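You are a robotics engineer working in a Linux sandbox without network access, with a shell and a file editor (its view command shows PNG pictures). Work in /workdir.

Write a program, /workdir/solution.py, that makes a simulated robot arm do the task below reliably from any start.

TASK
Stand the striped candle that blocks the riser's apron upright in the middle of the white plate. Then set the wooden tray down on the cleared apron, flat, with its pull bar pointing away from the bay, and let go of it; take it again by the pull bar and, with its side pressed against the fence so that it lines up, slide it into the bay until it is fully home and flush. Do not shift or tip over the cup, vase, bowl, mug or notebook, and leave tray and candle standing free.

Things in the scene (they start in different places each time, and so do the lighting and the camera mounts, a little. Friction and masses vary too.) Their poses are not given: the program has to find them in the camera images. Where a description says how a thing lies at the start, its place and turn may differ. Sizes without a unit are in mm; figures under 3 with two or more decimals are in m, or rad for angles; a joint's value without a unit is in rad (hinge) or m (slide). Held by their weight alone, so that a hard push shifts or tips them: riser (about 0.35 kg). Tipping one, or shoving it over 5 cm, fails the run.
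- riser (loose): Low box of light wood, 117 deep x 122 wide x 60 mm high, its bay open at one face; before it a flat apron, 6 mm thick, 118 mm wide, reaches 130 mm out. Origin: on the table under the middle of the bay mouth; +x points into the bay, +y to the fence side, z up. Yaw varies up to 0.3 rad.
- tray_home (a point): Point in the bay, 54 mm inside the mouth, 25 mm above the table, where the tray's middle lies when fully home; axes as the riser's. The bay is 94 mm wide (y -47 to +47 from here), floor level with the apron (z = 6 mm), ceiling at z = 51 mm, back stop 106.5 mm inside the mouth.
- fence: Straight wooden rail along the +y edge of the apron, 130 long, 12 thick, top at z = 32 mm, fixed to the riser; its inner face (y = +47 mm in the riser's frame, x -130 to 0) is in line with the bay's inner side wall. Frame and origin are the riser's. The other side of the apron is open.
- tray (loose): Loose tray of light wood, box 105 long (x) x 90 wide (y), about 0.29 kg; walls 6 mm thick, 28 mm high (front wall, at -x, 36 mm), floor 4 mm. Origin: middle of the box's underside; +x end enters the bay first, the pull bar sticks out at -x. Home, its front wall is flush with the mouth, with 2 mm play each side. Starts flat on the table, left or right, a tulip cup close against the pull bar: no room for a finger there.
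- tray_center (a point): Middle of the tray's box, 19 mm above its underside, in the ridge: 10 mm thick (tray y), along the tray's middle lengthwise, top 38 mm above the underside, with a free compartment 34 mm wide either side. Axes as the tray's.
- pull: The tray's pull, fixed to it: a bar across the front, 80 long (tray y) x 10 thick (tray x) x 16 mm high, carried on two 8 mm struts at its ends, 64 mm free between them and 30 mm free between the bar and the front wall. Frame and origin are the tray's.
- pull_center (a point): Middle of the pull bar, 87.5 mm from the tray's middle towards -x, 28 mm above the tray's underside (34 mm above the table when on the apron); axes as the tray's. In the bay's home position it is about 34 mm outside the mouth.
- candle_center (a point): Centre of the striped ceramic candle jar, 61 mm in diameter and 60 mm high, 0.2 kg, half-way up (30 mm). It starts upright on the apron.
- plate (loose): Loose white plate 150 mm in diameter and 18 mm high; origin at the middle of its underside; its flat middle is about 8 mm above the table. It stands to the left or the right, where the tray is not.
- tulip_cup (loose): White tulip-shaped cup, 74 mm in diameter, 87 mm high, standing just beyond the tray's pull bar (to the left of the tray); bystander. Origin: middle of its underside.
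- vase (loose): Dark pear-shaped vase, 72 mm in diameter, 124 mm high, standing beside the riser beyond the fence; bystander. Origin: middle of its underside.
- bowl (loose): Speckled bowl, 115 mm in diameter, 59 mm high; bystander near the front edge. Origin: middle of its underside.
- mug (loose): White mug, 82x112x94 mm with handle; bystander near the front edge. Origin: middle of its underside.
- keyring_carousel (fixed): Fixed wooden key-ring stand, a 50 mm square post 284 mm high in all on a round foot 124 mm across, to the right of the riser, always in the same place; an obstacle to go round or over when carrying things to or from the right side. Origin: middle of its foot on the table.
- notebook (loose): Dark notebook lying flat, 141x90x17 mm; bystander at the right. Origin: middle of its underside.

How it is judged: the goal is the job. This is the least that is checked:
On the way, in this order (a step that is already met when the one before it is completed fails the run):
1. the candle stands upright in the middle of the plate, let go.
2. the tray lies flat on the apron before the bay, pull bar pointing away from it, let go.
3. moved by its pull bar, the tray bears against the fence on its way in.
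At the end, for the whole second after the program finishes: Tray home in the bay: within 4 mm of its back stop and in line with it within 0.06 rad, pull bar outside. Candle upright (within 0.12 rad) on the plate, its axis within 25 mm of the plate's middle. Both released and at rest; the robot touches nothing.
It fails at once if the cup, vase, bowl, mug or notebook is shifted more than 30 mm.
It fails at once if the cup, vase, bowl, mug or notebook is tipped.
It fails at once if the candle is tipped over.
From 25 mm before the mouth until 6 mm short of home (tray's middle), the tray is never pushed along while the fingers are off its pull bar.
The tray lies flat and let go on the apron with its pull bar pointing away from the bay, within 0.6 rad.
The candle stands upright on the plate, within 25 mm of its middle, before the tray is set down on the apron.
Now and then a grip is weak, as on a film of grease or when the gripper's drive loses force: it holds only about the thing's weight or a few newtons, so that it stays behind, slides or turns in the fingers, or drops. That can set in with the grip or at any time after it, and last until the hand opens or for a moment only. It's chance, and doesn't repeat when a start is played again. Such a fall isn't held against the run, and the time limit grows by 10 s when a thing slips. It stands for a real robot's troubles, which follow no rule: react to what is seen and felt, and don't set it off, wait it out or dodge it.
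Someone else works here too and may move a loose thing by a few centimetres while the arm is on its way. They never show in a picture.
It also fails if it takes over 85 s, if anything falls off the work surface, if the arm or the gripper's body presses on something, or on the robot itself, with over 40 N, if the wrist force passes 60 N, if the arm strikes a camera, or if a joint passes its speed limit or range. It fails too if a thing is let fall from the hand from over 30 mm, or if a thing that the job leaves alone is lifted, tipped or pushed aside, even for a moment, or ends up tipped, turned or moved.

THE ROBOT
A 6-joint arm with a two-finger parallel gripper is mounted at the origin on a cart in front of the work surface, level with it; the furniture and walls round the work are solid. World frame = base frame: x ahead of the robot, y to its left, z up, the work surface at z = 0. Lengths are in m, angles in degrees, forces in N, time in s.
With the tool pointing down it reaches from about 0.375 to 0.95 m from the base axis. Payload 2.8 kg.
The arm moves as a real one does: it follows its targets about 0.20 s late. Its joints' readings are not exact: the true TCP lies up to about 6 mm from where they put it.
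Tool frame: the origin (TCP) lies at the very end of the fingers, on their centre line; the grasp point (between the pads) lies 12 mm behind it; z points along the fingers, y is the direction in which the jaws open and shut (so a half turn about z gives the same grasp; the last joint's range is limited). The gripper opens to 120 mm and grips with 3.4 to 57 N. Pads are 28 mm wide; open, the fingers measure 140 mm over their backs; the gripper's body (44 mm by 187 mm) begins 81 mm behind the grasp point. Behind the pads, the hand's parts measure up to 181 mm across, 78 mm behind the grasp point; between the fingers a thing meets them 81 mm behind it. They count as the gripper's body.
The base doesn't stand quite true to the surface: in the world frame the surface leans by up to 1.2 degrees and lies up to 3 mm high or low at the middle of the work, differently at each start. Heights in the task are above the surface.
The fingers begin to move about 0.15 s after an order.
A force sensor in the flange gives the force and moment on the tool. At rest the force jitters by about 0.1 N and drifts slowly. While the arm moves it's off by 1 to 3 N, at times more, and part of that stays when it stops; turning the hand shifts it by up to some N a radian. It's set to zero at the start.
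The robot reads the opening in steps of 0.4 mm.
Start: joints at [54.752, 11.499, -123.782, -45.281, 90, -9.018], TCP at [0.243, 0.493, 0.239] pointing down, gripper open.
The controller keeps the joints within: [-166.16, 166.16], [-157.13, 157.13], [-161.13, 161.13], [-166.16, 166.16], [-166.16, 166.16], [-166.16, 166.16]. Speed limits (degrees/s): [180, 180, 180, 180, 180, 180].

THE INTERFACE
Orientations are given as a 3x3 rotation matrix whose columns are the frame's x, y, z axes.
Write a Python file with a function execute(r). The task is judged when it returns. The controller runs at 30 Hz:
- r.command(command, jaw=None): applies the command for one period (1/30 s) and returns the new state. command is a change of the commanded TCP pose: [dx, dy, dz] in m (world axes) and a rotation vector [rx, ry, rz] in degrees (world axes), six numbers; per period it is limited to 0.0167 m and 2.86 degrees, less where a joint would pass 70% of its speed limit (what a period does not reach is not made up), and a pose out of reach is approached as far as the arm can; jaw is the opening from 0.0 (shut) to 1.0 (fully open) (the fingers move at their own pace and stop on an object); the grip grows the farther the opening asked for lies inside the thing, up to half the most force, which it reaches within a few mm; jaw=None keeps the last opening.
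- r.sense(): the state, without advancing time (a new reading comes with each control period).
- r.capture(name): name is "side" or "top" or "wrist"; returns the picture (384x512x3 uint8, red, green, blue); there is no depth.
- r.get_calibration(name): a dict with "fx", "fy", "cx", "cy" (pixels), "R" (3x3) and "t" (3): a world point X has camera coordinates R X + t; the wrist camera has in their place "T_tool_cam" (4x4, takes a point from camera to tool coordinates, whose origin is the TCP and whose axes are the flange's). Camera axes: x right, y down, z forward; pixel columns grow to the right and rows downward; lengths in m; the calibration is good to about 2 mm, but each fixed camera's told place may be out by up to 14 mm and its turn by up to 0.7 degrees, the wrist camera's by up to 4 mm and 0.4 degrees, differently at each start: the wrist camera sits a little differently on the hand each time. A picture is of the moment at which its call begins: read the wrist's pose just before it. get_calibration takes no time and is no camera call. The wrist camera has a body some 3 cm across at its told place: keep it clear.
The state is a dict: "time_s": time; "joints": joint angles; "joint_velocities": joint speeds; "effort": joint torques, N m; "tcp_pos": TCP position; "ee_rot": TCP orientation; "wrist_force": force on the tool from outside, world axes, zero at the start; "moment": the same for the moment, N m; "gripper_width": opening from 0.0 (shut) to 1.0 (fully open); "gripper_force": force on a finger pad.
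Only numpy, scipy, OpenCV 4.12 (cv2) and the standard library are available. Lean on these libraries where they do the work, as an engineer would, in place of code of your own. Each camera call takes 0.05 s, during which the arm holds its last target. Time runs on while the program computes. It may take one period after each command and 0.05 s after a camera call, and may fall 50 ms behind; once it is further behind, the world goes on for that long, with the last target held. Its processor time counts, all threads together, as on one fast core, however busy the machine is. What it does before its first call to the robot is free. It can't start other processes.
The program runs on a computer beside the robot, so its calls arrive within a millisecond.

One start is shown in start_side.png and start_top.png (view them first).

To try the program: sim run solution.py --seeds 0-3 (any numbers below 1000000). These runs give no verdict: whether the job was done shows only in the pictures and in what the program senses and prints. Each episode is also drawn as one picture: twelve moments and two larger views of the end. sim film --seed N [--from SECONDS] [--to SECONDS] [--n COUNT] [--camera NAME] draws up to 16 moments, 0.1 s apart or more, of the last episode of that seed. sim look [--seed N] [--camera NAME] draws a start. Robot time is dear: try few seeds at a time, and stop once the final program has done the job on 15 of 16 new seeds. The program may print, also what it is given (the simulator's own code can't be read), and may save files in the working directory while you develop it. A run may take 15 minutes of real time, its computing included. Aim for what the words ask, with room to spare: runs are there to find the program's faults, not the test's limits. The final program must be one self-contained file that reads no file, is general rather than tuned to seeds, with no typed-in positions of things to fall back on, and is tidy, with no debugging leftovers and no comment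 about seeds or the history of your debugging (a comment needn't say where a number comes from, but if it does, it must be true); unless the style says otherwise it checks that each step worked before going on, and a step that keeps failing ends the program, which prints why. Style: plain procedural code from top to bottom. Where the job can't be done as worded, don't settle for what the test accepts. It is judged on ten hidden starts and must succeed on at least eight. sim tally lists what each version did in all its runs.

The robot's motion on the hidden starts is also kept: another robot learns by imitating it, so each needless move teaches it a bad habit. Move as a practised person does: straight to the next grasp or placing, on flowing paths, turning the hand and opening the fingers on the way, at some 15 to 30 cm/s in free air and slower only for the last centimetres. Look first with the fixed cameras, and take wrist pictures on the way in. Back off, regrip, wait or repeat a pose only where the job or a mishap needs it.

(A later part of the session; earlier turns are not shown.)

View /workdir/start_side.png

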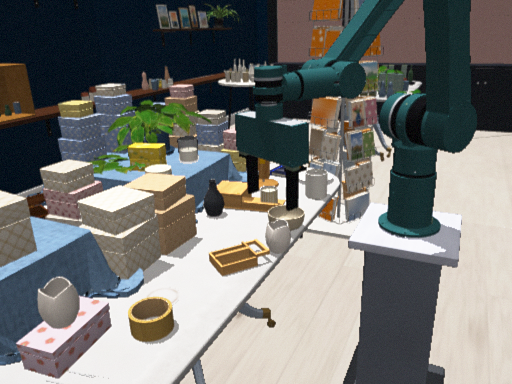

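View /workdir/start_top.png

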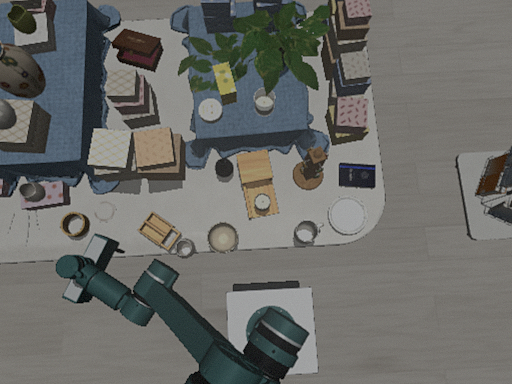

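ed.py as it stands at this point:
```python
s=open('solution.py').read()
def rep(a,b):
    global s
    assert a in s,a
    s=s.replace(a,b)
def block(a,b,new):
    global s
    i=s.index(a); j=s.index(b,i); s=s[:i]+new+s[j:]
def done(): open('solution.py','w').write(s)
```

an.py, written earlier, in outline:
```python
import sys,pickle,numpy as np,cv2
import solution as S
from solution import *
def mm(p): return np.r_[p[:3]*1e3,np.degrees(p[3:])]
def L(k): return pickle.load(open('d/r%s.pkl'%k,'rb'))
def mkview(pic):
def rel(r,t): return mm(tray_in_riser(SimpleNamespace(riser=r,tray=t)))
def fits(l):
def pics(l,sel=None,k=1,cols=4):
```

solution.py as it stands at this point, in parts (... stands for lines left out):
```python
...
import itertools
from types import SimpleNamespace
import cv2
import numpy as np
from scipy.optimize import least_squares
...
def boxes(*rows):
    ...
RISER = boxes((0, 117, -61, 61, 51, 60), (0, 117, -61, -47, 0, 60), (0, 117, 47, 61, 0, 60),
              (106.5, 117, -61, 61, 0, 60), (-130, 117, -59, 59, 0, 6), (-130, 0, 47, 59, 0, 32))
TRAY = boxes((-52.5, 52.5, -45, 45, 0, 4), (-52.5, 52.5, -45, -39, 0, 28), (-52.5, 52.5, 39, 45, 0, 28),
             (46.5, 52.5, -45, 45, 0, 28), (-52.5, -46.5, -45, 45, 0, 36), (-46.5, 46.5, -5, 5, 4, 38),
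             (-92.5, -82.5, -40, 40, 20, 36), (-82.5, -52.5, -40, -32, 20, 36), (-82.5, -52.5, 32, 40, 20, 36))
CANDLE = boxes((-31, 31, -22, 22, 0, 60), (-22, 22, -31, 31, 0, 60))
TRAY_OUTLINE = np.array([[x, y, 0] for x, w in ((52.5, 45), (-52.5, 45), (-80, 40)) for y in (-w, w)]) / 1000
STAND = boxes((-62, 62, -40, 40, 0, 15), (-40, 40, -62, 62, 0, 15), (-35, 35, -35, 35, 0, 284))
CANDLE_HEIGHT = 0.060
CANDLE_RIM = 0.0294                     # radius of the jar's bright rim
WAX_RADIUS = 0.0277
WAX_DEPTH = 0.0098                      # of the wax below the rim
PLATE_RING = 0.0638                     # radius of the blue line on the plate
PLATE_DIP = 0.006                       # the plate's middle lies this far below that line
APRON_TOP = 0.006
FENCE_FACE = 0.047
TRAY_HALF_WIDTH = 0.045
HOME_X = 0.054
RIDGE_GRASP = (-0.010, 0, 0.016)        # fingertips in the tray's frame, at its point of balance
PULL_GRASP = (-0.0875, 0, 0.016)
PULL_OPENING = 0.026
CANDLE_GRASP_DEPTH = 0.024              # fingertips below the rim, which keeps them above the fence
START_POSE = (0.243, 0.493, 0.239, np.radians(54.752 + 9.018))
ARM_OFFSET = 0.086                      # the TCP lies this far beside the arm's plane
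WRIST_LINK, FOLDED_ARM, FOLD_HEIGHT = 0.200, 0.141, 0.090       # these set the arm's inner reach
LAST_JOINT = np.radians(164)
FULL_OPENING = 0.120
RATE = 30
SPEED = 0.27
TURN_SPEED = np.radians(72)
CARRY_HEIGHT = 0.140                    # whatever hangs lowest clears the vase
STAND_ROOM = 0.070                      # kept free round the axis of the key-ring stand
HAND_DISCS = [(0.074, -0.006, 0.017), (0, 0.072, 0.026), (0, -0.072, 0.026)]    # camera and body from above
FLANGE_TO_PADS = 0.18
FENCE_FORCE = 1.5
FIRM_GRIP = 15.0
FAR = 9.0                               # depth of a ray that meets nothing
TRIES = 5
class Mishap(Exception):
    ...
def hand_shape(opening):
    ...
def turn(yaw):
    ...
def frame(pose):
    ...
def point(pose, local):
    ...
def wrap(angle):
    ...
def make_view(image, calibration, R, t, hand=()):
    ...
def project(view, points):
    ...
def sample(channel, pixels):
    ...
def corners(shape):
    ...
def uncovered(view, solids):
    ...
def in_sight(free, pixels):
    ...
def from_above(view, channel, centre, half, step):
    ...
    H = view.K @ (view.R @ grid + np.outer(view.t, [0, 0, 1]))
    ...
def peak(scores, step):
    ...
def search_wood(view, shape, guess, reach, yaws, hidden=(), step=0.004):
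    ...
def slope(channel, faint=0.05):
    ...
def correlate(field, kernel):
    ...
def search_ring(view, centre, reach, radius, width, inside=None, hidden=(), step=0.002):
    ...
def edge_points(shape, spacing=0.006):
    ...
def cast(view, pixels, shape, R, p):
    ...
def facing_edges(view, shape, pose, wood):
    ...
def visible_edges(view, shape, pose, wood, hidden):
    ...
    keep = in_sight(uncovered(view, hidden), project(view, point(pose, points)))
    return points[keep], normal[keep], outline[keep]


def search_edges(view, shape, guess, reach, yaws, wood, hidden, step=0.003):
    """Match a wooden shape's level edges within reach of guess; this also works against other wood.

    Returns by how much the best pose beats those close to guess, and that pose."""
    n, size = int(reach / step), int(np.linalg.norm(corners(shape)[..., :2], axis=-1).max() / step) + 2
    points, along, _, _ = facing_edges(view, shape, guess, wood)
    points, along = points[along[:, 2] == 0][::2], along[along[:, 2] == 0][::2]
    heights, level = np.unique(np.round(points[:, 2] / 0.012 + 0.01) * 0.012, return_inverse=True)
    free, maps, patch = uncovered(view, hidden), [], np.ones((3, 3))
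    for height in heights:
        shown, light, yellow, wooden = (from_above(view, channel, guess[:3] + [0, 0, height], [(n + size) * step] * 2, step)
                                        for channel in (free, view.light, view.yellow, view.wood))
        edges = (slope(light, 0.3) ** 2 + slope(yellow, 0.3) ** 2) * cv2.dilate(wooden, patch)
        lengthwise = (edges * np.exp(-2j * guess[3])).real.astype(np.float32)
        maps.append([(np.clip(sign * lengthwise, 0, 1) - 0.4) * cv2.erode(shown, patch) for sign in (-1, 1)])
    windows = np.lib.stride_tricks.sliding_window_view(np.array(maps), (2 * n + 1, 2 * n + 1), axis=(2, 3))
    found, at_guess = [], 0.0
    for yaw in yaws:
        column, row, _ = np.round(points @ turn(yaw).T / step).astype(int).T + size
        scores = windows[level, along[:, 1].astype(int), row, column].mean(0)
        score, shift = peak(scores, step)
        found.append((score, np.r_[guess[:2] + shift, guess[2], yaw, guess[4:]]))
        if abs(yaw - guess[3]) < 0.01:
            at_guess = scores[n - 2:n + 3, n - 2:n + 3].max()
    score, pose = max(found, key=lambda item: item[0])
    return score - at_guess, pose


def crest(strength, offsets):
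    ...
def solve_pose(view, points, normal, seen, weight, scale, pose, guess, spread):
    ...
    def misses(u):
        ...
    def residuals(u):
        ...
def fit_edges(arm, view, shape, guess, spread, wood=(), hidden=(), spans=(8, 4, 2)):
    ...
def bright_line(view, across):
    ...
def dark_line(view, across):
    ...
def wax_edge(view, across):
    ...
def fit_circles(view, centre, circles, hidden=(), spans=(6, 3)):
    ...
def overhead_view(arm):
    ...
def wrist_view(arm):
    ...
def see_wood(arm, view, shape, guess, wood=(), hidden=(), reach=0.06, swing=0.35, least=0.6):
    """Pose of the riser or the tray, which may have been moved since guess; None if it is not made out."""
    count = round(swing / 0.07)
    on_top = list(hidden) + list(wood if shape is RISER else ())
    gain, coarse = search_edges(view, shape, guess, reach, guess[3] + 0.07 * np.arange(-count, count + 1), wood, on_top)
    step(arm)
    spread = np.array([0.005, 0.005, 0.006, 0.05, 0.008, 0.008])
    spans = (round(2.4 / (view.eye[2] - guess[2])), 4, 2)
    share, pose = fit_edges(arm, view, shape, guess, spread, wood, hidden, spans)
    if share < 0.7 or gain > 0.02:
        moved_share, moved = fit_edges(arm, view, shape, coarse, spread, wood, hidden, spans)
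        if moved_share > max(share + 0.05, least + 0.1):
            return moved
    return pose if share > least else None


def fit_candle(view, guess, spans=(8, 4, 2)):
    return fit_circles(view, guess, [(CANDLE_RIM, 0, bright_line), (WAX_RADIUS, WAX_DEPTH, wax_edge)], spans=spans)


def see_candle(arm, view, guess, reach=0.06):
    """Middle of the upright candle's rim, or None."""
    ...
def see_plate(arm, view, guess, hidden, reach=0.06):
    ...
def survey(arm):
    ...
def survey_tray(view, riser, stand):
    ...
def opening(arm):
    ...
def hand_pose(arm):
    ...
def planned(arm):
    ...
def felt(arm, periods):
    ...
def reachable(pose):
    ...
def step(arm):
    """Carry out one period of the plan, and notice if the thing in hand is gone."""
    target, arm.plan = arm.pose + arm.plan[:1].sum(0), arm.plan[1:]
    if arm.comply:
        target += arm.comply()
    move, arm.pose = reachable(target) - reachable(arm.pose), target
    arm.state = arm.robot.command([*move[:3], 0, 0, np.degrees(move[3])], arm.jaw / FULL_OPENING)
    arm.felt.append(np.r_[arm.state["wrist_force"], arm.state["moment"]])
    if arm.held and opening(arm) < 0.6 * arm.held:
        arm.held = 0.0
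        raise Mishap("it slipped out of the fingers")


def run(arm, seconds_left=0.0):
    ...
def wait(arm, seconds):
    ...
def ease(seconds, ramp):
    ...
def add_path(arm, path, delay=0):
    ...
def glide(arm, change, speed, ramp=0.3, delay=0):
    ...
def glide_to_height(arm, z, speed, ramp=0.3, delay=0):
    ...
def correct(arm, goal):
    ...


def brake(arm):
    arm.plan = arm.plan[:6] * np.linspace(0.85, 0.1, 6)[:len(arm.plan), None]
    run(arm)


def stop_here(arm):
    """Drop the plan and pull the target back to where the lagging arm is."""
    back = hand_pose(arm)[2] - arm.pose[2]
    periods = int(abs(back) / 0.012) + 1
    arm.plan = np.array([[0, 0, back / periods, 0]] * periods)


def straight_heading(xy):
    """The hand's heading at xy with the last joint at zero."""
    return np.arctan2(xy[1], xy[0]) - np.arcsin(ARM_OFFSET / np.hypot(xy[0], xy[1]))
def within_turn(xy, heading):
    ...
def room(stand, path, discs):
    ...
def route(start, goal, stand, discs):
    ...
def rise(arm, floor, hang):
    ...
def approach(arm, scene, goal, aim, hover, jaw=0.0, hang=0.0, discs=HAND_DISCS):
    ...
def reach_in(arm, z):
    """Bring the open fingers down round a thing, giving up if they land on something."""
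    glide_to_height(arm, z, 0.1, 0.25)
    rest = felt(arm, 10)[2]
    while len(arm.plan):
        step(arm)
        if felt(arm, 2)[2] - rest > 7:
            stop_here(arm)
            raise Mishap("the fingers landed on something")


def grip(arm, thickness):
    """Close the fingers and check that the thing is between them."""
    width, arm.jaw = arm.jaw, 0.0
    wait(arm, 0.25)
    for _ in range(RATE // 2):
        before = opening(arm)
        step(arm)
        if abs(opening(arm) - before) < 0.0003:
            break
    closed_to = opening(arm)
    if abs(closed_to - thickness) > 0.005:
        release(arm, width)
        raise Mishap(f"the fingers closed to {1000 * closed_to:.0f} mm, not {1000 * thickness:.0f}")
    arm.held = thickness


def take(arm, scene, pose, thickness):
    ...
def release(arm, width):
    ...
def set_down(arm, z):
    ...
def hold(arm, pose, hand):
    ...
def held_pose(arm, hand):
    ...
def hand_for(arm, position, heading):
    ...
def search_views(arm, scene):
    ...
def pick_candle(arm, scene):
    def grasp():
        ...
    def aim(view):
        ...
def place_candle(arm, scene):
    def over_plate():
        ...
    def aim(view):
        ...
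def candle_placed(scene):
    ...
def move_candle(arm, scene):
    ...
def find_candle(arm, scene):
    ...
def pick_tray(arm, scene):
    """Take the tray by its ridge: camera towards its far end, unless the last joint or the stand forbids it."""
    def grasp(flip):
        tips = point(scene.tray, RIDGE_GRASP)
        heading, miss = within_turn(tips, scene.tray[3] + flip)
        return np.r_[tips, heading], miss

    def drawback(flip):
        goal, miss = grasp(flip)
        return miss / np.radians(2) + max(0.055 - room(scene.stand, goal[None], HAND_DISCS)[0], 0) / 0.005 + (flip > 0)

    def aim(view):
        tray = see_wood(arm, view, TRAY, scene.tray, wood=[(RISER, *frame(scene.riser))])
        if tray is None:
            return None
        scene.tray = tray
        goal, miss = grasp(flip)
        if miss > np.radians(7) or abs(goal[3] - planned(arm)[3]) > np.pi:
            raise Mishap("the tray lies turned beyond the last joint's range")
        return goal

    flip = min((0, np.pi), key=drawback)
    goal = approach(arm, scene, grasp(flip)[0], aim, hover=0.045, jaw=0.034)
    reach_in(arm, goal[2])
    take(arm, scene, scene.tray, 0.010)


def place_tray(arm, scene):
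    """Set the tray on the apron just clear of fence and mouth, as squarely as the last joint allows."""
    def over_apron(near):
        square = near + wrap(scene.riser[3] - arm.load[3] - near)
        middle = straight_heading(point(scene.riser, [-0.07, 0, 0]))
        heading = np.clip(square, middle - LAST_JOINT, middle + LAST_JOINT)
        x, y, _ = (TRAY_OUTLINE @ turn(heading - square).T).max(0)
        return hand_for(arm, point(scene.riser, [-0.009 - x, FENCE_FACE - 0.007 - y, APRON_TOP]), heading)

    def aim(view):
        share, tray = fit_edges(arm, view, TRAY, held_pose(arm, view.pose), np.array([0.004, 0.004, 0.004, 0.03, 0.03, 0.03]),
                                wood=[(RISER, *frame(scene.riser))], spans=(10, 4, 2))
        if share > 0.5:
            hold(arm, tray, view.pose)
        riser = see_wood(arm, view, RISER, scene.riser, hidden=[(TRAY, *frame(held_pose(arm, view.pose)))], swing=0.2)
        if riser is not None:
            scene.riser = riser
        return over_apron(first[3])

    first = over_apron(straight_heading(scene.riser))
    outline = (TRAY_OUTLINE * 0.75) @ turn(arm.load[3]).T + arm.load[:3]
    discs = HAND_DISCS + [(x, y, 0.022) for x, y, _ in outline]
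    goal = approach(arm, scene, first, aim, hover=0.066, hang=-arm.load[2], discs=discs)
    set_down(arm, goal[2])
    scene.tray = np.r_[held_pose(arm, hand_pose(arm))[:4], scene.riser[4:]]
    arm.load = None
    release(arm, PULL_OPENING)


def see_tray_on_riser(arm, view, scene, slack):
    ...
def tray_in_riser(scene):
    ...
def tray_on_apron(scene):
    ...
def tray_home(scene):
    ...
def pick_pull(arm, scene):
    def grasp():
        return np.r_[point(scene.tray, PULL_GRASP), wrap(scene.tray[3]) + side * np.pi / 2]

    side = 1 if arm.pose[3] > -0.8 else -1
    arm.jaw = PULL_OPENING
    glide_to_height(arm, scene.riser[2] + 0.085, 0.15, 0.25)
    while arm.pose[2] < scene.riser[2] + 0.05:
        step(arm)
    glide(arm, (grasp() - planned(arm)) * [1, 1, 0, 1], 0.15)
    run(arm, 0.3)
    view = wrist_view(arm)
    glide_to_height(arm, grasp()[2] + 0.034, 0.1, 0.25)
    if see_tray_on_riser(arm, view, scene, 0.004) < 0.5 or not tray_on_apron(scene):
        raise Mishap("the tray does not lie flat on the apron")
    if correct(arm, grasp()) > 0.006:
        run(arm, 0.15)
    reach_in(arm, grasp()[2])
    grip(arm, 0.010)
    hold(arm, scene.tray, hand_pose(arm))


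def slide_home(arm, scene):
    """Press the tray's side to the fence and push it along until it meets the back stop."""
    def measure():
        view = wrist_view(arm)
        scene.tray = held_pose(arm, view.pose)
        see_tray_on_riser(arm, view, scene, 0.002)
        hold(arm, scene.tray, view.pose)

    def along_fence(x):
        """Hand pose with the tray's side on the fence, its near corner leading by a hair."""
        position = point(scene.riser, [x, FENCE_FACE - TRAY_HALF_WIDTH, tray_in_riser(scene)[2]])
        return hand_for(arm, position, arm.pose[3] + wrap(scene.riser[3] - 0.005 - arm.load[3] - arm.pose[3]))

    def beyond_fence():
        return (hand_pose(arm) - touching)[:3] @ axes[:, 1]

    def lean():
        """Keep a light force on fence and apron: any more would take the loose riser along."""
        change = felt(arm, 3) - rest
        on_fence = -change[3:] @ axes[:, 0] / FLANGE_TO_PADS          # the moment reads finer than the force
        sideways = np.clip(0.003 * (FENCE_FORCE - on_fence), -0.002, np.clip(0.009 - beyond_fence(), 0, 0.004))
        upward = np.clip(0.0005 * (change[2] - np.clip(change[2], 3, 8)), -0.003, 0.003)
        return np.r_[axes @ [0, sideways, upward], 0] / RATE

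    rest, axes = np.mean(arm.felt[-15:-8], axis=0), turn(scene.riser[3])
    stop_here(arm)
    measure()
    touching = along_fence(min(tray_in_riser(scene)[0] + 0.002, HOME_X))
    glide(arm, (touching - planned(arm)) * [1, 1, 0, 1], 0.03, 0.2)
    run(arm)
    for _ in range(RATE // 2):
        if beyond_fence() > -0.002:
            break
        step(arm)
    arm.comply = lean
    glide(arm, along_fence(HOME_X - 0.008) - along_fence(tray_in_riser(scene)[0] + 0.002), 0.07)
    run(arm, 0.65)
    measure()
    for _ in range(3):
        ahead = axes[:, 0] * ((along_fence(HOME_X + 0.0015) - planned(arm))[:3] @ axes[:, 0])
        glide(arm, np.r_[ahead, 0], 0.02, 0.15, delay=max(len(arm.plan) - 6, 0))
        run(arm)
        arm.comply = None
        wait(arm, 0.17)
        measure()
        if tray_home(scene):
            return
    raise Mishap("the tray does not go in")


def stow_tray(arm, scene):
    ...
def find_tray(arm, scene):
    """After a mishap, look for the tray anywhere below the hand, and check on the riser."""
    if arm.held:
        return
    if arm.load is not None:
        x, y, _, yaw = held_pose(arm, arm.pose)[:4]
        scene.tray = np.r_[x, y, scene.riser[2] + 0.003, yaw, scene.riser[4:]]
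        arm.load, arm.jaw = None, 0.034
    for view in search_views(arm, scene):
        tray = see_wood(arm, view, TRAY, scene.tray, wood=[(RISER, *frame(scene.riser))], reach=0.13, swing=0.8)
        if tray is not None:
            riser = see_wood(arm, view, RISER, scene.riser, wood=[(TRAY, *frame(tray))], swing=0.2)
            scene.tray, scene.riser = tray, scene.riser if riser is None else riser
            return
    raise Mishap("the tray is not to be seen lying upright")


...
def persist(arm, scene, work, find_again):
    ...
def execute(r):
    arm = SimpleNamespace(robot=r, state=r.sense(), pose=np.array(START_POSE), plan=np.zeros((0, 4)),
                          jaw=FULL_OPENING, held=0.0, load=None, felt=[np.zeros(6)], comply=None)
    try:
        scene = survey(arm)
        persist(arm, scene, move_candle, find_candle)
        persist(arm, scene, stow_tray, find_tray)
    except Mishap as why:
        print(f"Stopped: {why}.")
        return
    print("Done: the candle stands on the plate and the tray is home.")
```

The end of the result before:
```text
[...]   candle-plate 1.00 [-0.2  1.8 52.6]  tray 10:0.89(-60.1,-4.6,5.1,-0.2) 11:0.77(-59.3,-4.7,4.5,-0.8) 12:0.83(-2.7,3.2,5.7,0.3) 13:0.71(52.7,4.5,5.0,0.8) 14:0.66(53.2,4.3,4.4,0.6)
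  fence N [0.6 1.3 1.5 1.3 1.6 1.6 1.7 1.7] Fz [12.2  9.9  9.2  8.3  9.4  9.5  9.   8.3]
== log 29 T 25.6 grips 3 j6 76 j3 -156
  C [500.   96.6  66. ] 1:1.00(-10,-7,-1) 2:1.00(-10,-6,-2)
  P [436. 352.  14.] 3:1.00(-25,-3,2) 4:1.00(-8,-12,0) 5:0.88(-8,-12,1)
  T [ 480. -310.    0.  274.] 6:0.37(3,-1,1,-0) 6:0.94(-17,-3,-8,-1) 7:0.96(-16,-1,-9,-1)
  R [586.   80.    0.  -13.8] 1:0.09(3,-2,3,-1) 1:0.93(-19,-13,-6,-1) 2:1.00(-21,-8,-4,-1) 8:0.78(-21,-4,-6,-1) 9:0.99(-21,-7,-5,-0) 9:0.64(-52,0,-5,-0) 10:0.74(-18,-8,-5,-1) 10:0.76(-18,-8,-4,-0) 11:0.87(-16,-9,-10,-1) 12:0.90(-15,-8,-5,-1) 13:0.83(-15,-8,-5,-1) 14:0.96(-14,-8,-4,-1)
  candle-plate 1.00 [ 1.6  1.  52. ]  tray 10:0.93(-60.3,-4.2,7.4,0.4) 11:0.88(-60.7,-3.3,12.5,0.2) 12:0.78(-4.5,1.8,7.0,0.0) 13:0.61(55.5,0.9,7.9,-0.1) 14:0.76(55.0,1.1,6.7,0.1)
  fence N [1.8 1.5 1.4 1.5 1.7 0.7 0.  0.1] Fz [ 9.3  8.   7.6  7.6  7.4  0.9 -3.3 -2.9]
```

```bash
cd /workdir; python3 - <<'E'
from ed import *
rep("max(share + 0.05, least + 0.1)","max(share + 0.1, least + 0.1)")
done()
from an import *
l=L(29); T=l['ticks']; t=np.array([x[2]['time_s'] for x in T]); P=np.array([x[2]['tcp_pos'] for x in T]); g=np.arange(t[0],t[-1],.2)
v=np.linalg.norm(np.diff(np.c_[[np.interp(g,t,P[:,i]) for i in range(3)]].T,axis=0),axis=1)/.2*100
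ph=[T[np.searchsorted(t,a)][3] for a in g]; o=''
for i,a in enumerate(v):
    if i==0 or ph[i]!=ph[i-1]: o+='\n%.1f %s: '%(g[i],ph[i])
    o+='%.0f '%a
print(o)
E
cat > inj.py <<'E'
_cmd=_R.command; _inj=dict(t0=None)
def _command(s,c,j=None):
    if _phase[0]==INJ[0] and _inj['t0'] is None: _inj['t0']=_t()
    if _inj['t0'] is not None and INJ[1]<_t()-_inj['t0']<INJ[1]+.2: j=INJ[2]
    return _cmd(s,c,j)
_R.command=_command
E
inj(){ (cat solution.py wrap.py; echo "INJ=$2"; cat inj.py) > drop.py; sim run drop.py --seeds $1; }
inj 6 "('place_candle',1.9,.62)"; inj 5 "('place_tray',1.4,.2)"; inj 7 "('place_tray',2.7,.2)"; python3 sm.py 30 31 32
```

```text

0.2 pick_candle: 0 7 22 26 26 26 27 27 24 23 22 12 11 10 
3.0 reach_in: 5 9 10 4 
3.8 grip: 1 
4.0 pick_candle: 0 10 
4.4 place_candle: 19 18 18 22 26 23 23 23 13 14 11 6 
6.8 set_down: 5 10 8 2 1 1 
8.0 release: 0 
8.2 place_candle: 1 9 
8.6 pick_tray: 18 18 24 26 26 26 26 26 26 26 27 27 22 26 14 13 13 11 
12.2 reach_in: 6 9 8 
12.8 grip: 2 0 
13.2 pick_tray: 1 
13.4 place_tray: 16 19 20 18 25 25 24 24 25 22 25 23 15 12 8 
16.4 set_down: 2 7 10 9 3 1 1 
17.8 release: 1 
18.0 pick_pull: 3 13 13 6 7 6 6 6 4 4 
20.0 reach_in: 9 9 7 
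20.6 grip: 2 
20.8 slide_home: 0 0 0 2 1 3 6 7 7 7 6 7 7 4 3 1 0 0 
24.4 release: 1 
24.6 : 1 11 14 11 
seed 6: ran (26.52 s, 0.38 s of it while the program computed)
  peaks (forces smoothed over 0.04 s; joint_speed as a share of its limit): {'wrist_N': 20.82, 'joint_speed': 0.39}
  printed:
    Trying again: it slipped out of the fingers.
    Done: the candle stands on the plate and the tray is home.
    log 30
seed 6 drawn, picture: /workdir/pics/film_40_6.png
1 run
seed 5: ran (17.72 s, 0.14 s of it while the program computed)
  peaks (forces smoothed over 0.04 s; joint_speed as a share of its limit): {'wrist_N': 10.98, 'joint_speed': 0.47}
  printed:
    Trying again: it slipped out of the fingers.
    Stopped: the tray is not to be seen lying upright.
    log 31
seed 5 drawn, picture: /workdir/pics/film_41_5.png
1 run
seed 7: ran (27.61 s, 0.34 s of it while the program computed)
  peaks (forces smoothed over 0.04 s; joint_speed as a share of its limit): {'wrist_N': 9.17, 'joint_speed': 0.39}
  printed:
    Trying again: it slipped out of the fingers.
    Done: the candle stands on the plate and the tray is home.
    log 32
seed 7 drawn, picture: /workdir/pics/film_42_7.png
1 run
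== log 30 T 25.2 grips 3 j6 95 j3 -148
  C [478.2  95.6  66. ] 1:0.43(6,3,15) 2:0.81(6,2,6)
  P [394. 446.  14.] 3:1.00(6,0,7)
  T [ 446. -303.    0.   49.] 6:0.96(-6,4,-4,1) 7:0.98(-5,10,3,1)
  R [566.  104.    0.   -4.6] 2:0.99(-4,-1,0,0) 8:0.88(-5,1,1,0) 9:0.98(-4,-1,-0,0) 9:0.53(-38,2,-0,0) 10:0.75(-3,2,-0,0) 11:0.91(-2,2,1,0) 11:0.31(-1,16,-0,0) 12:0.84(4,4,-5,0) 13:0.79(5,6,0,1) 14:0.97(5,4,0,0)
  candle-plate 0.10 [  3.6  -3.9 164.6]  tray 10:0.90(-61.9,-5.2,6.5,0.1) 11:0.84(-60.1,-4.7,6.6,0.1) 12:0.65(-9.6,2.2,10.8,-0.3) 13:0.76(54.6,-1.1,6.5,-1.1) 14:0.91(54.7,1.0,7.1,-0.3)
  fence N [ 1.5  1.5  1.6  1.7  1.4 -0.1  0.  -0.1] Fz [14.2 11.5  9.8  8.2  3.1 -4.1 -3.4 -3.2]
== log 31 T 16.4 grips 2 j6 109 j3 -148
  C [454.9 -18.8  66. ] 1:0.54(8,-2,5) 2:0.62(9,-2,6)
  P [494. 228.  14.] 3:0.96(6,7,-1) 4:0.89(7,7,-3) 5:0.95(7,8,-2)
  T [ 446. -310.    0.   64.] 6:0.96(4,4,-3,1) 7:0.92(6,3,-10,1)
  R [554.  -28.    0.   -9.2] 1:0.83(1,-2,-8,2) 2:0.95(1,-1,-8,1) 8:0.87(2,3,-7,2)
  candle-plate 0.79 [-0.1  0.3 53.6]  tray 9:0.26(-62.8,-4.8,5.0,0.1) 9:0.15(-169.6,-33.0,2.6,4.2) 10:0.34(-67.7,-4.3,1.4,0.6) 10:0.00(-201.7,62.5,0.6,-3.5)
== log 32 T 26.2 grips 3 j6 81 j3 -153
  C [502.9  99.2  66. ] 1:0.54(-1,-0,4) 2:1.00(-1,-2,1)
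  P [404. 458.  14.] 3:0.96(-5,3,6) 4:0.95(-3,3,5) 5:0.88(-3,4,5)
  T [ 463. -332.    0.   15.] 6:0.91(-10,-2,-9,0) 7:0.95(-10,-1,-7,0)
  R [590.   92.    0.   -9.2] 1:0.87(-9,-6,-2,-0) 2:0.97(-10,-5,-1,-0) 8:0.84(-11,-3,-2,-0) 9:0.99(-11,-5,-1,-0) 9:0.81(-41,0,-1,0) 10:0.98(-10,-5,-1,0) 11:0.76(-10,-3,-1,0) 11:0.78(-10,-3,-0,0) 12:0.94(-10,-5,-4,-0) 12:0.36(-8,8,0,0) 13:0.79(-10,-3,-1,-0) 14:0.76(-8,-2,-1,-1) 15:0.87(-8,-3,-0,-1)
  candle-plate 0.95 [-1.1  0.  52.3]  tray 10:0.59(-61.5,-6.9,5.5,1.0) 10:0.95(-61.4,-12.6,5.3,1.3) 11:0.91(-61.9,-12.4,6.3,1.2) 12:0.77(-61.5,-11.1,10.4,1.9) 13:0.60(0.8,2.5,6.4,-0.4) 14:0.67(55.3,3.4,6.5,0.1) 15:0.89(54.3,2.3,5.7,-0.0)
  fence N [0.6 0.4 0.7 0.8 0.8 0.7 1.9 1.7] Fz [-2.3 -1.1  2.4  3.3  0.  -3.9  2.7  7.2]
```

```bash
cd /workdir; python3 -c "
from an import *
O=[]
for k,sel in((30,(3,4,5,6)),(31,(8,9,10)),(32,(9,10,11,12))):
  pics(L(k),sel); O.append(cv2.imread('a.png'))
cv2.imwrite('a.png',np.vstack(O))"; python3 an.py 30 2>/dev/null | head -12 >/tmp/x; cat /tmp/x;  python3 -c "
from an import *
O=[]
for k,sel in((30,(3,4,5,6)),(31,(8,9,10)),(32,(9,10,11,12))):
  pics(L(k),sel); O.append(cv2.imread('a.png'))
cv2.imwrite('a.png',np.vstack(O))"
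```

View /workdir/a.png

```text
pick_candle@0.0 reach_in@3.0 grip@3.6 place_candle@4.3 pick_tray@7.7 reach_in@11.5 grip@12.1 place_tray@12.8 set_down@15.7 release@16.9 pick_pull@17.1 reach_in@19.0 grip@19.6 slide_home@19.9 release@23.9
1 1.8 pick_candl z175 C 0.43 [484.2  99.   80.8] d [-0.   4.9 14.8] 
2 2.5 pick_candl z136 C 0.81 [484.2  98.   72.2] d [ 4.4 -3.6  6.2] 
2 2.5 pick_candl z136 R 0.99 [561.7 103.1   0.1  -4.3  -0.2   1. ] d [-4.3 -0.9  0.1  0.3] 
3 5.7 place_cand z177 C 1.00 [433.5 297.9 200.5] d [ 1.1 -1.4 -0.8] 
3 5.7 place_cand z177 P 1.00 [400.5 446.3  20.7] d [-1.5  0.3  6.7] 
4 6.6 place_cand z147 C 0.10 [404.  442.5 185.3] d [ 4.  -1.2 14.3] 
5 7.6  z134 C 0.74 [402.7 443.1  77.2] d [ 3.2 -0.4 12.1] 
6 10.4 pick_tray z144 T 0.96 [ 440.1 -298.7   -3.7   50.1   -0.1    0.1] d [-5.9  4.3 -3.7  1.1] 
7 11.3 pick_tray z112 T 0.98 [ 440.8 -293.4    2.6   49.8   -0.2    0.3] d [ 0.7  5.3  6.4 -0.2] 
8 14.5 place_tray z155 T 0.97 [444.2 -39.9 138.5  15.8   0.7   0.8] d [ 1.2 -1.4 -0.7  0. ] 
8 14.5 place_tray z155 R 0.88 [561.5 104.8   0.7  -4.4   0.    1.1] d [-0.2  1.7  0.6 -0.1]
```

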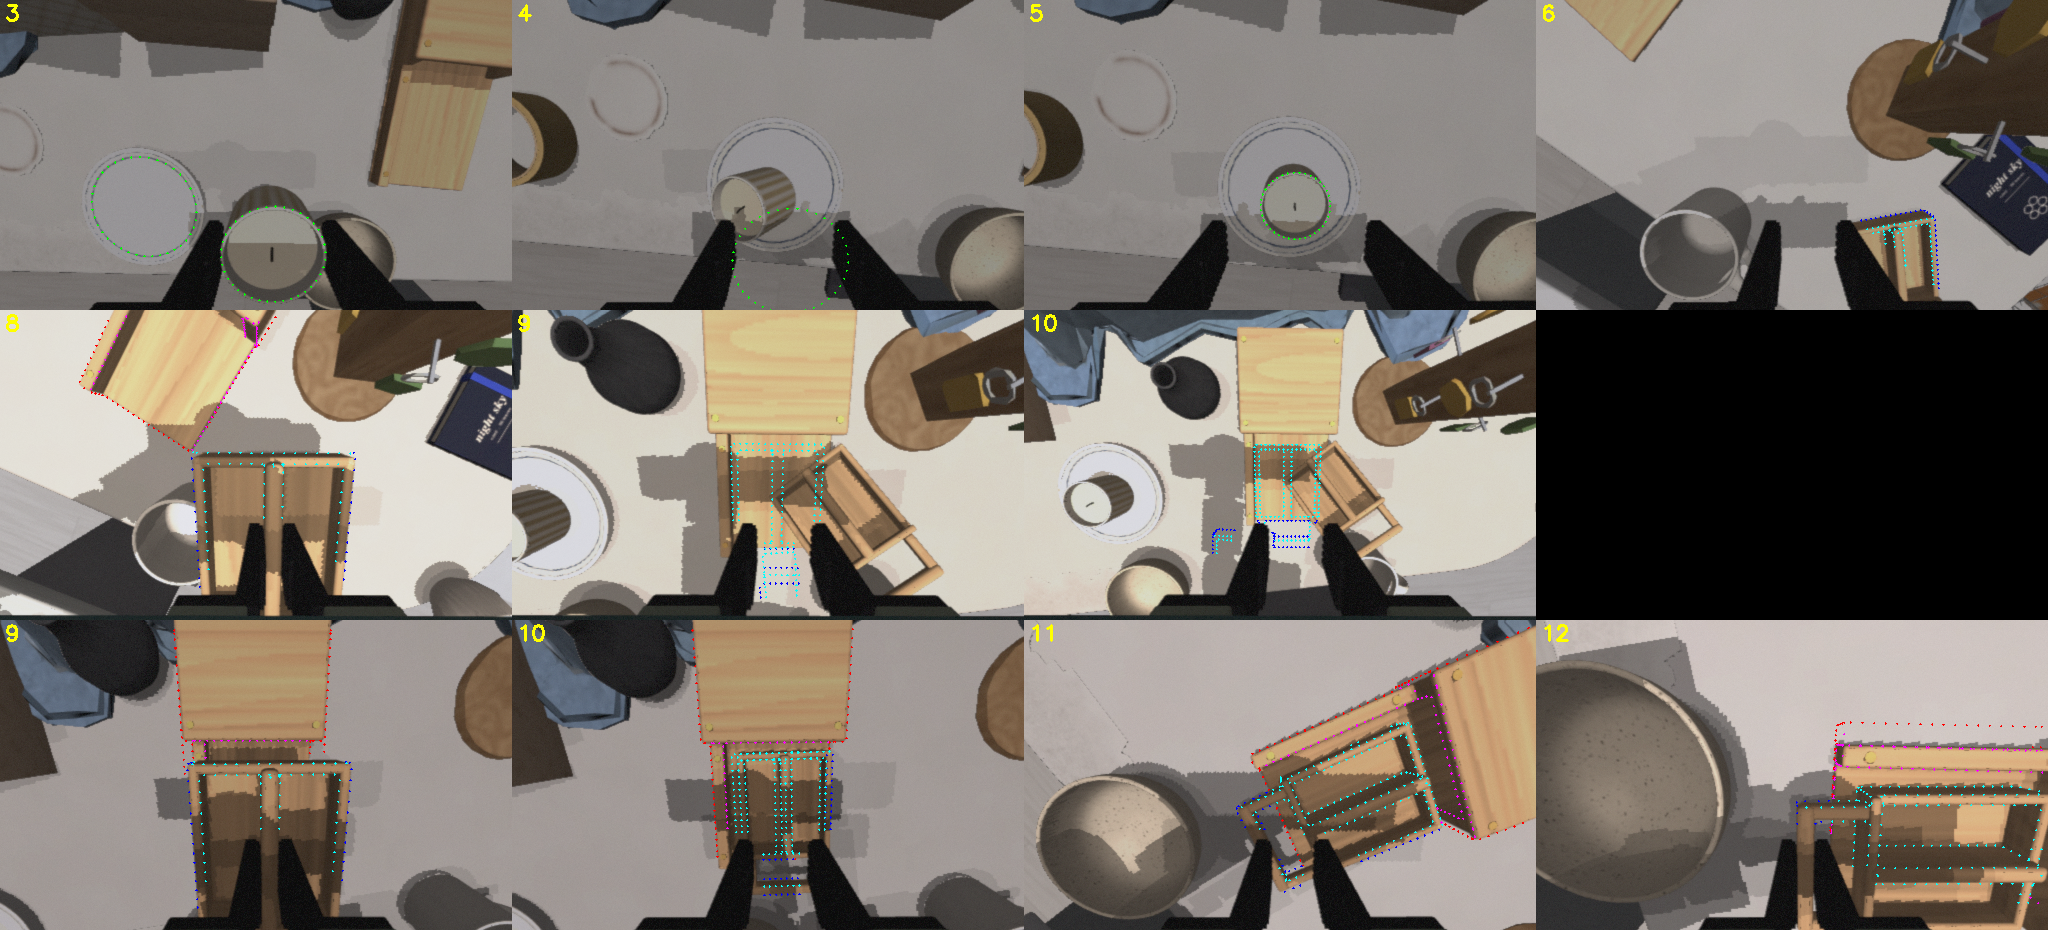

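```bash
cd /workdir; python3 - <<'E'
from ed import *
rep("Returns by how much the best pose beats those close to guess, and that pose.","Returns the best score, by how much it beats those close to guess, and its pose.")
rep("    return score - at_guess, pose","    return score, score - at_guess, pose")
rep("    gain, coarse = search_edges(","    _, gain, coarse = search_edges(")
rep("def fit_candle(",'''def see_fallen_tray(arm, view, guess, riser):
    """Pose of the tray when it may lie anywhere near guess, turned any way and somewhat tilted; or None."""
    def best_near(pose, reach):
        step(arm)
        return search_edges(view, TRAY, pose, reach, pose[3] + np.array([-0.14, -0.07, 0, 0.07, 0.14]), wood, ())

    wood, spread = [(RISER, *frame(riser))], np.array([0.008, 0.008, 0.015, 0.08, 0.1, 0.1])
    rough = sorted((best_near(guess + [0, 0, 0, angle, 0, 0], 0.15) for angle in np.radians(np.arange(0, 360, 20))),
                   key=lambda item: -item[0])
    starts = [guess] + [best_near(pose, 0.015)[2] for _, _, pose in rough[:4]]
    share, pose = max((fit_edges(arm, view, TRAY, start, spread, wood, spans=(10, 7, 4, 2)) for start in starts),
                      key=lambda item: item[0])
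    return pose if share > 0.65 else None


def fit_candle(''')
rep('''        tray = see_wood(arm, view, TRAY, scene.tray, wood=[(RISER, *frame(scene.riser))], reach=0.13, swing=0.8)
''','''        tray = see_wood(arm, view, TRAY, scene.tray, wood=[(RISER, *frame(scene.riser))], least=0.7)
        if tray is None:
            tray = see_fallen_tray(arm, view, scene.tray, scene.riser)
''')
rep('''    move, arm.pose = reachable(target) - reachable(arm.pose), target
''','''    move = reachable(target) - arm.sent
    move /= max(np.linalg.norm(move[:3]) / 0.016, abs(move[3]) / np.radians(2.7), 1)      # the rest is made up later
    arm.pose, arm.sent = target, arm.sent + move
''')
rep("pose=np.array(START_POSE), plan=np.zeros((0, 4)),\n                          jaw","pose=np.array(START_POSE), sent=np.array(START_POSE),\n                          plan=np.zeros((0, 4)), jaw")
rep("TURN_SPEED = np.radians(72)","TURN_SPEED = np.radians(78)")
rep("np.array([0.004, 0.004, 0.004, 0.03, 0.03, 0.03])","np.array([0.004, 0.004, 0.005, 0.03, 0.05, 0.05])")
rep("    take(arm, scene, scene.tray, 0.010)","    level = np.r_[point(scene.tray, RIDGE_GRASP) - turn(scene.tray[3]) @ RIDGE_GRASP, scene.tray[3], 0, 0]\n    take(arm, scene, level, 0.010)")
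rep('''    def measure():
        view = wrist_view(arm)
''','''    def measure(view):
''')
block("    stop_here(arm)\n    measure()","    run(arm)\n    for _ in range(RATE // 2)",'''    start_x = min(tray_in_riser(scene)[0] + 0.002, HOME_X)
    stop_here(arm, 0.0003)
    view = wrist_view(arm)
    glide(arm, (along_fence(start_x) - planned(arm)) * [1, 1, 0, 1], 0.02, 0.2)
    measure(view)
    touching = along_fence(start_x)
    correct(arm, touching)
''')
rep("along_fence(tray_in_riser(scene)[0] + 0.002), 0.07)","touching, 0.07)")
rep("    measure()\n","    measure(wrist_view(arm))\n")
rep('''def stop_here(arm):
    """Drop the plan and pull the target back to where the lagging arm is."""
    back = hand_pose(arm)[2] - arm.pose[2]
    periods = int(abs(back) / 0.012) + 1
    arm.plan = np.array([[0, 0, back / periods, 0]] * periods)''','''def stop_here(arm, slack=0.0):
    """Drop the plan and pull the target back up to where the lagging arm is."""
    arm.plan = np.array([[0, 0, hand_pose(arm)[2] + slack - arm.pose[2], 0]])''')
done()
E
python3 - <<'E'
from an import *
import time
S.step=lambda a:None
for k,ids in ((31,(9,10)),(32,(10,)),(12,(13,14)),(11,(13,14)),(4,(11,12)),(29,(7,))):
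  l=L(k); r=[f[3][1] for f in l['fits'] if f[1]=='R' and f[0]==2][-1]
  for i in ids:
    g=[f[2] for f in l['fits'] if f[1]=='T' and f[0]==i][0]; t=time.process_time(); o=see_fallen_tray(None,mkview(l['pics'][i]),g,r); print(k,i,None if o is None else (rel(r,o),mm(o)[4:]),time.process_time()-t)
E
sed -n '/^def slide_home/,/^def find_tray/p' solution.py
```

```text
31 9 None 0.581473006
31 10 (array([-80.8, -65.2,  24.8,  39.5]), array([-8.5, 17. ])) 0.504293772
32 10 (array([-62.2, -12.6,   4.9,   1.4]), array([0.8, 0.4])) 0.48720235600000006
12 13 (array([ 8.1, 14.3,  0.2, 89.8]), array([-1.2,  5.1])) 0.5611751850000002
12 14 None 0.48032289699999975
11 13 None 0.46758556100000037
11 14 (array([24.9,  0.9,  2.3, -0.1]), array([ 5. , -1.5])) 0.3723822520000004
4 11 (array([-84.2,  -6.7,   5.7,  -0.1]), array([-0.5,  1. ])) 0.483309577
4 12 (array([-84. ,  -7.8,   4.1,   0.2]), array([-0.7,  1.1])) 0.4483047459999998
29 7 (array([  -3.4, -395.4,   -7.2,  -72.4]), array([ 0.1, -1.4])) 0.4548430469999998
def slide_home(arm, scene):
    """Press the tray's side to the fence and push it along until it meets the back stop."""
    def measure(view):
        scene.tray = held_pose(arm, view.pose)
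        see_tray_on_riser(arm, view, scene, 0.002)
        hold(arm, scene.tray, view.pose)

    def along_fence(x):
        """Hand pose with the tray's side on the fence, its near corner leading by a hair."""
        position = point(scene.riser, [x, FENCE_FACE - TRAY_HALF_WIDTH, tray_in_riser(scene)[2]])
        return hand_for(arm, position, arm.pose[3] + wrap(scene.riser[3] - 0.005 - arm.load[3] - arm.pose[3]))

    def beyond_fence():
        return (hand_pose(arm) - touching)[:3] @ axes[:, 1]

    def lean():
        """Keep a light force on fence and apron: any more would take the loose riser along."""
        change = felt(arm, 3) - rest
        on_fence = -change[3:] @ axes[:, 0] / FLANGE_TO_PADS          # the moment reads finer than the force
        sideways = np.clip(0.003 * (FENCE_FORCE - on_fence), -0.002, np.clip(0.009 - beyond_fence(), 0, 0.004))
        upward = np.clip(0.0005 * (change[2] - np.clip(change[2], 3, 8)), -0.003, 0.003)
        return np.r_[axes @ [0, sideways, upward], 0] / RATE

    rest, axes = np.mean(arm.felt[-15:-8], axis=0), turn(scene.riser[3])
    start_x = min(tray_in_riser(scene)[0] + 0.002, HOME_X)
    stop_here(arm, 0.0003)
    view = wrist_view(arm)
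    glide(arm, (along_fence(start_x) - planned(arm)) * [1, 1, 0, 1], 0.02, 0.2)
    measure(view)
    touching = along_fence(start_x)
    correct(arm, touching)
    run(arm)
    for _ in range(RATE // 2):
        if beyond_fence() > -0.002:
            break
        step(arm)
    arm.comply = lean
    glide(arm, along_fence(HOME_X - 0.008) - touching, 0.07)
    run(arm, 0.65)
    measure(wrist_view(arm))
    for _ in range(3):
        ahead = axes[:, 0] * ((along_fence(HOME_X + 0.0015) - planned(arm))[:3] @ axes[:, 0])
        glide(arm, np.r_[ahead, 0], 0.02, 0.15, delay=max(len(arm.plan) - 6, 0))
        run(arm)
        arm.comply = None
        wait(arm, 0.17)
        measure(wrist_view(arm))
        if tray_home(scene):
            return
    raise Mishap("the tray does not go in")


def stow_tray(arm, scene):
    if not arm.held and not tray_on_apron(scene):
        pick_tray(arm, scene)
    if arm.held:
        place_tray(arm, scene)
    pick_pull(arm, scene)
    try:
        slide_home(arm, scene)
    finally:
        arm.comply = arm.load = None
        brake(arm)
        release(arm, 0.024)
    glide_to_height(arm, scene.riser[2] + 0.1, 0.15)
    run(arm, 0.1)
    see_tray_on_riser(arm, wrist_view(arm), scene, 0.002)
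    if not tray_home(scene):
        raise Mishap("the tray is not fully home")


def find_tray(arm, scene):
```

```bash
cd /workdir; python3 - <<'E'
from an import *
S.step=lambda a:None
fe=S.fit_edges
def f(*a,**k):
    o=fe(*a,**k); print('  %.2f'%o[0],mm(o[1])); return o
S.fit_edges=f
l=L(31); r=[f[3][1] for f in l['fits'] if f[1]=='R' and f[0]==2][-1]; g=[f[2] for f in l['fits'] if f[1]=='T' and f[0]==9][0]
see_fallen_tray(None,mkview(l['pics'][9]),g,r); print()
o=see_fallen_tray(None,mkview(l['pics'][10]),g,r)
l['fits']=[(i,'T',g,(1,o),[(RISER,*frame(r))],()) for i in (9,10)]; pics(l,(9,10),2,2)
l=L(12); r=[f[3][1] for f in l['fits'] if f[1]=='R' and f[0]==2][-1]; g=[f[2] for f in l['fits'] if f[1]=='T' and f[0]==13][0];print();see_fallen_tray(None,mkview(l['pics'][13]),g,r)
E
```

View /workdir/a.png

```text
  0.30 [501.5 -25.2  18.1  -7.7   1.8   0.4]
  0.64 [467.2 -86.4   9.   34.8  -7.2   4.9]
  0.38 [ 416.9 -118.1   14.2  211.6   -1.7    0.8]
  0.24 [ 365.5 -149.6  -12.   305.3   -6.     1.5]
  0.39 [ 359.7 -153.2  -12.4  304.1   -9.3    8. ]

  0.33 [489.3 -17.4  -5.3  -7.6   1.1  -1.7]
  0.88 [466.8 -82.8  18.   31.8  -8.5  17. ]
  0.76 [470.4 -84.2  13.  214.1  -4.5  -0.5]
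  0.24 [ 385.7 -130.2   -5.4  298.3    0.4    1. ]
  0.22 [ 383.5 -133.    -3.7  298.2   -0.5    2.5]

  0.50 [547.1 113.4  10.8  -3.5  -1.8  -0.7]
  0.48 [496.2 127.9   4.2 177.6  -9.2  -3.7]
  0.06 [616.2 -24.3   2.5 -16.5   0.2   0.5]
  0.74 [570.8 116.8   0.2  85.4  -1.2   5.1]
  0.22 [568.9  65.5  13.4 158.   -4.1  -1.1]
```

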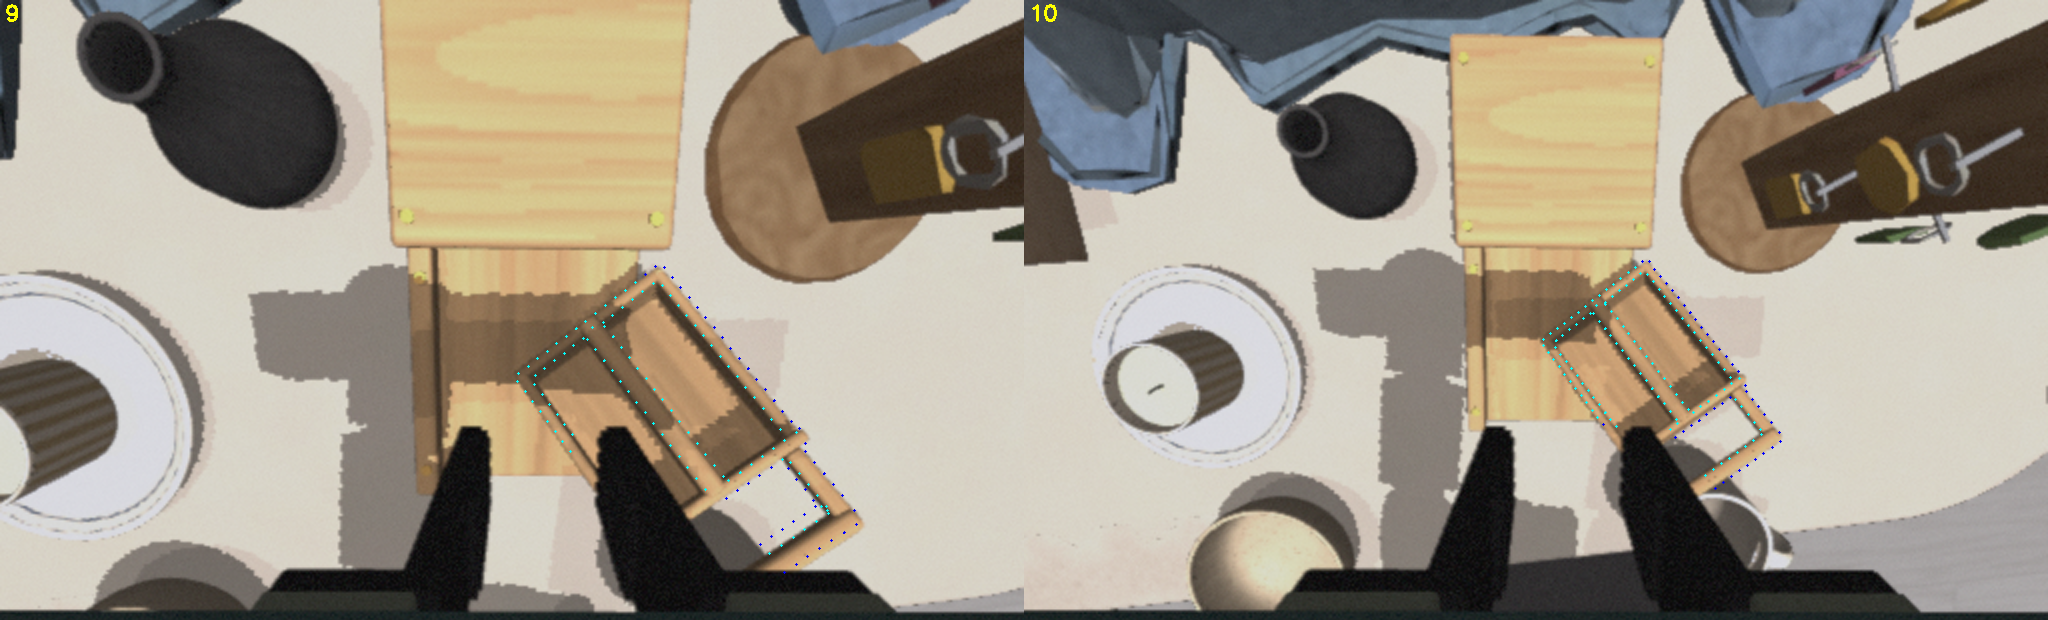

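```bash
cd /workdir; python3 - <<'E'
from ed import *
rep("return pose if share > 0.65 else None","return pose if share > 0.78 else None")
block("    level = np.r_[point(scene.tray","\n\n\ndef place_tray",'''    across = turn(scene.tray[3])[:2, 1]
    gripped = np.r_[scene.tray[:4], across * (across @ scene.tray[4:])]        # the pads take out any roll
    take(arm, scene, gripped, 0.010)''')
rep('''        return hand_for(arm, point(scene.riser, [-0.009 - x, FENCE_FACE - 0.007 - y, APRON_TOP]), heading)''','''        sag = -(TRAY_OUTLINE[:4] @ frame(arm.load)[0][2]).min()
        return hand_for(arm, point(scene.riser, [-0.009 - x, FENCE_FACE - 0.007 - y, APRON_TOP + sag]), heading)''')
rep('''        arm.load, arm.jaw = None, 0.034
    for view in search_views(arm, scene):
        tray = see_wood(arm, view, TRAY, scene.tray, wood=[(RISER, *frame(scene.riser))], least=0.7)''','''        arm.load, arm.jaw = None, 0.034
    in_bay = tray_on_apron(scene) and tray_in_riser(scene)[0] > -0.05           # then little of it shows
    for view in search_views(arm, scene):
        tray = see_wood(arm, view, TRAY, scene.tray, wood=[(RISER, *frame(scene.riser))], least=0.4 if in_bay else 0.7)''')
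rep("if see_tray_on_riser(arm, view, scene, 0.004) < 0.5 or","if see_tray_on_riser(arm, view, scene, 0.004) < 0.4 or")
done()
E
inj(){ (cat solution.py wrap.py; echo "INJ=$2"; cat inj.py) > drop.py; sim run drop.py --seeds $1; }
inj 5 "('place_tray',1.4,.2)"; inj 9 "('place_candle',0.9,.62)"; python3 sm.py 33 34
```

```text
seed 5: ran (32.95 s, 0.15 s of it while the program computed)
  peaks (forces smoothed over 0.04 s; joint_speed as a share of its limit): {'wrist_N': 24.98, 'joint_speed': 0.49}
  printed:
    Trying again: it slipped out of the fingers.
    Trying again: the tray does not lie flat on the apron.
    Stopped: the tray is not to be seen lying upright.
    log 33
seed 5 drawn, picture: /workdir/pics/film_43_5.png
1 run
seed 9: ran (9.38 s, 0.2 s of it while the program computed)
  peaks (forces smoothed over 0.04 s; joint_speed as a share of its limit): {'wrist_N': 2.39, 'joint_speed': 0.22}
  printed:
    Trying again: it slipped out of the fingers.
    Stopped: the candle is not to be seen standing upright.
    log 34
seed 9 drawn, picture: /workdir/pics/film_44_9.png
1 run
== log 33 T 31.6 grips 3 j6 110 j3 -152
  C [454.9 -18.8  66. ] 1:0.46(7,13,27) 2:0.75(8,-3,-6)
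  P [494. 228.  14.] 3:0.96(6,7,-1) 4:0.91(7,7,-3) 5:0.88(6,8,-2)
  T [ 446. -310.    0.   64.] 6:0.96(4,4,-4,1) 7:0.97(6,3,-10,1) 11:0.83(18,230,17,-32) 12:0.65(15,231,17,-32) 12:0.70(20,235,17,-32)
  R [554.  -28.    0.   -9.2] 2:0.94(2,-1,-8,1) 8:0.87(2,3,-7,2) 10:1.00(0,-1,-7,1) 13:0.80(3,2,-7,2) 14:0.79(1,-1,-8,2) 14:0.57(-23,2,-8,2) 15:0.71(2,4,-9,2)
  candle-plate 0.92 [ 0.6  0.3 53.3]  tray 9:0.25(-63.1,-4.8,3.9,0.3) 9:0.27(-115.8,5.5,1.6,-7.7) 9:0.29(-54.5,-7.4,24.4,0.2) 9:0.68(-81.8,-68.9,18.5,42.2) 9:0.43(-130.9,-109.4,19.3,-141.7) 9:0.39(-152.3,-123.8,-1.2,-51.1) 9:0.39(-66.6,10.9,4.4,179.5) 10:0.35(-67.6,-3.8,1.8,1.1) 10:0.34(-67.6,-1.4,1.9,1.0) 10:0.35(-65.2,-4.8,5.4,1.2) 10:0.83(-83.9,-66.7,22.9,39.7) 10:0.73(-81.4,-66.6,22.0,-138.7) 10:0.26(-160.9,-125.2,0.5,-55.7) 10:0.83(-83.9,-66.6,22.9,39.6) 15:0.29(-64.1,-6.2,68.5,-0.1) 16:0.24(-62.3,-5.7,73.7,-0.5) 16:0.49(-60.9,16.3,61.9,-0.5) 16:0.35(-54.9,-3.8,64.4,-1.8) 16:0.50(-64.9,13.5,56.5,-2.8) 16:0.48(-74.6,17.0,63.4,-179.5) 16:0.36(-66.1,-87.7,66.2,-90.2) 16:0.71(1.3,-112.5,63.0,129.3) 17:0.45(-59.2,-5.4,57.1,-1.4) 17:0.56(-59.6,12.8,74.5,-0.6) 17:0.68(-55.3,1.3,34.9,0.6) 17:0.65(-61.7,3.8,48.0,-1.7) 17:0.49(-99.0,13.3,74.2,176.6) 17:0.54(-96.5,18.0,86.8,178.3) 17:0.44(1.8,-128.6,62.6,130.4)
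== log 34 T 8.1 grips 1 j6 45 j3 -144
  C [492.9  78.8  66. ] 1:0.43(-12,-10,6) 2:0.64(-12,-7,0)
  P [ 444. -370.   14.]
  T [462. 367.   0. 257.]
  R [542.   88.    0.    9.2] 2:0.72(-7,-6,-6,0) 2:0.98(-17,-8,-5,0)
  candle-plate 0.92 [ 0.6  0.3 53.3]  tray
```

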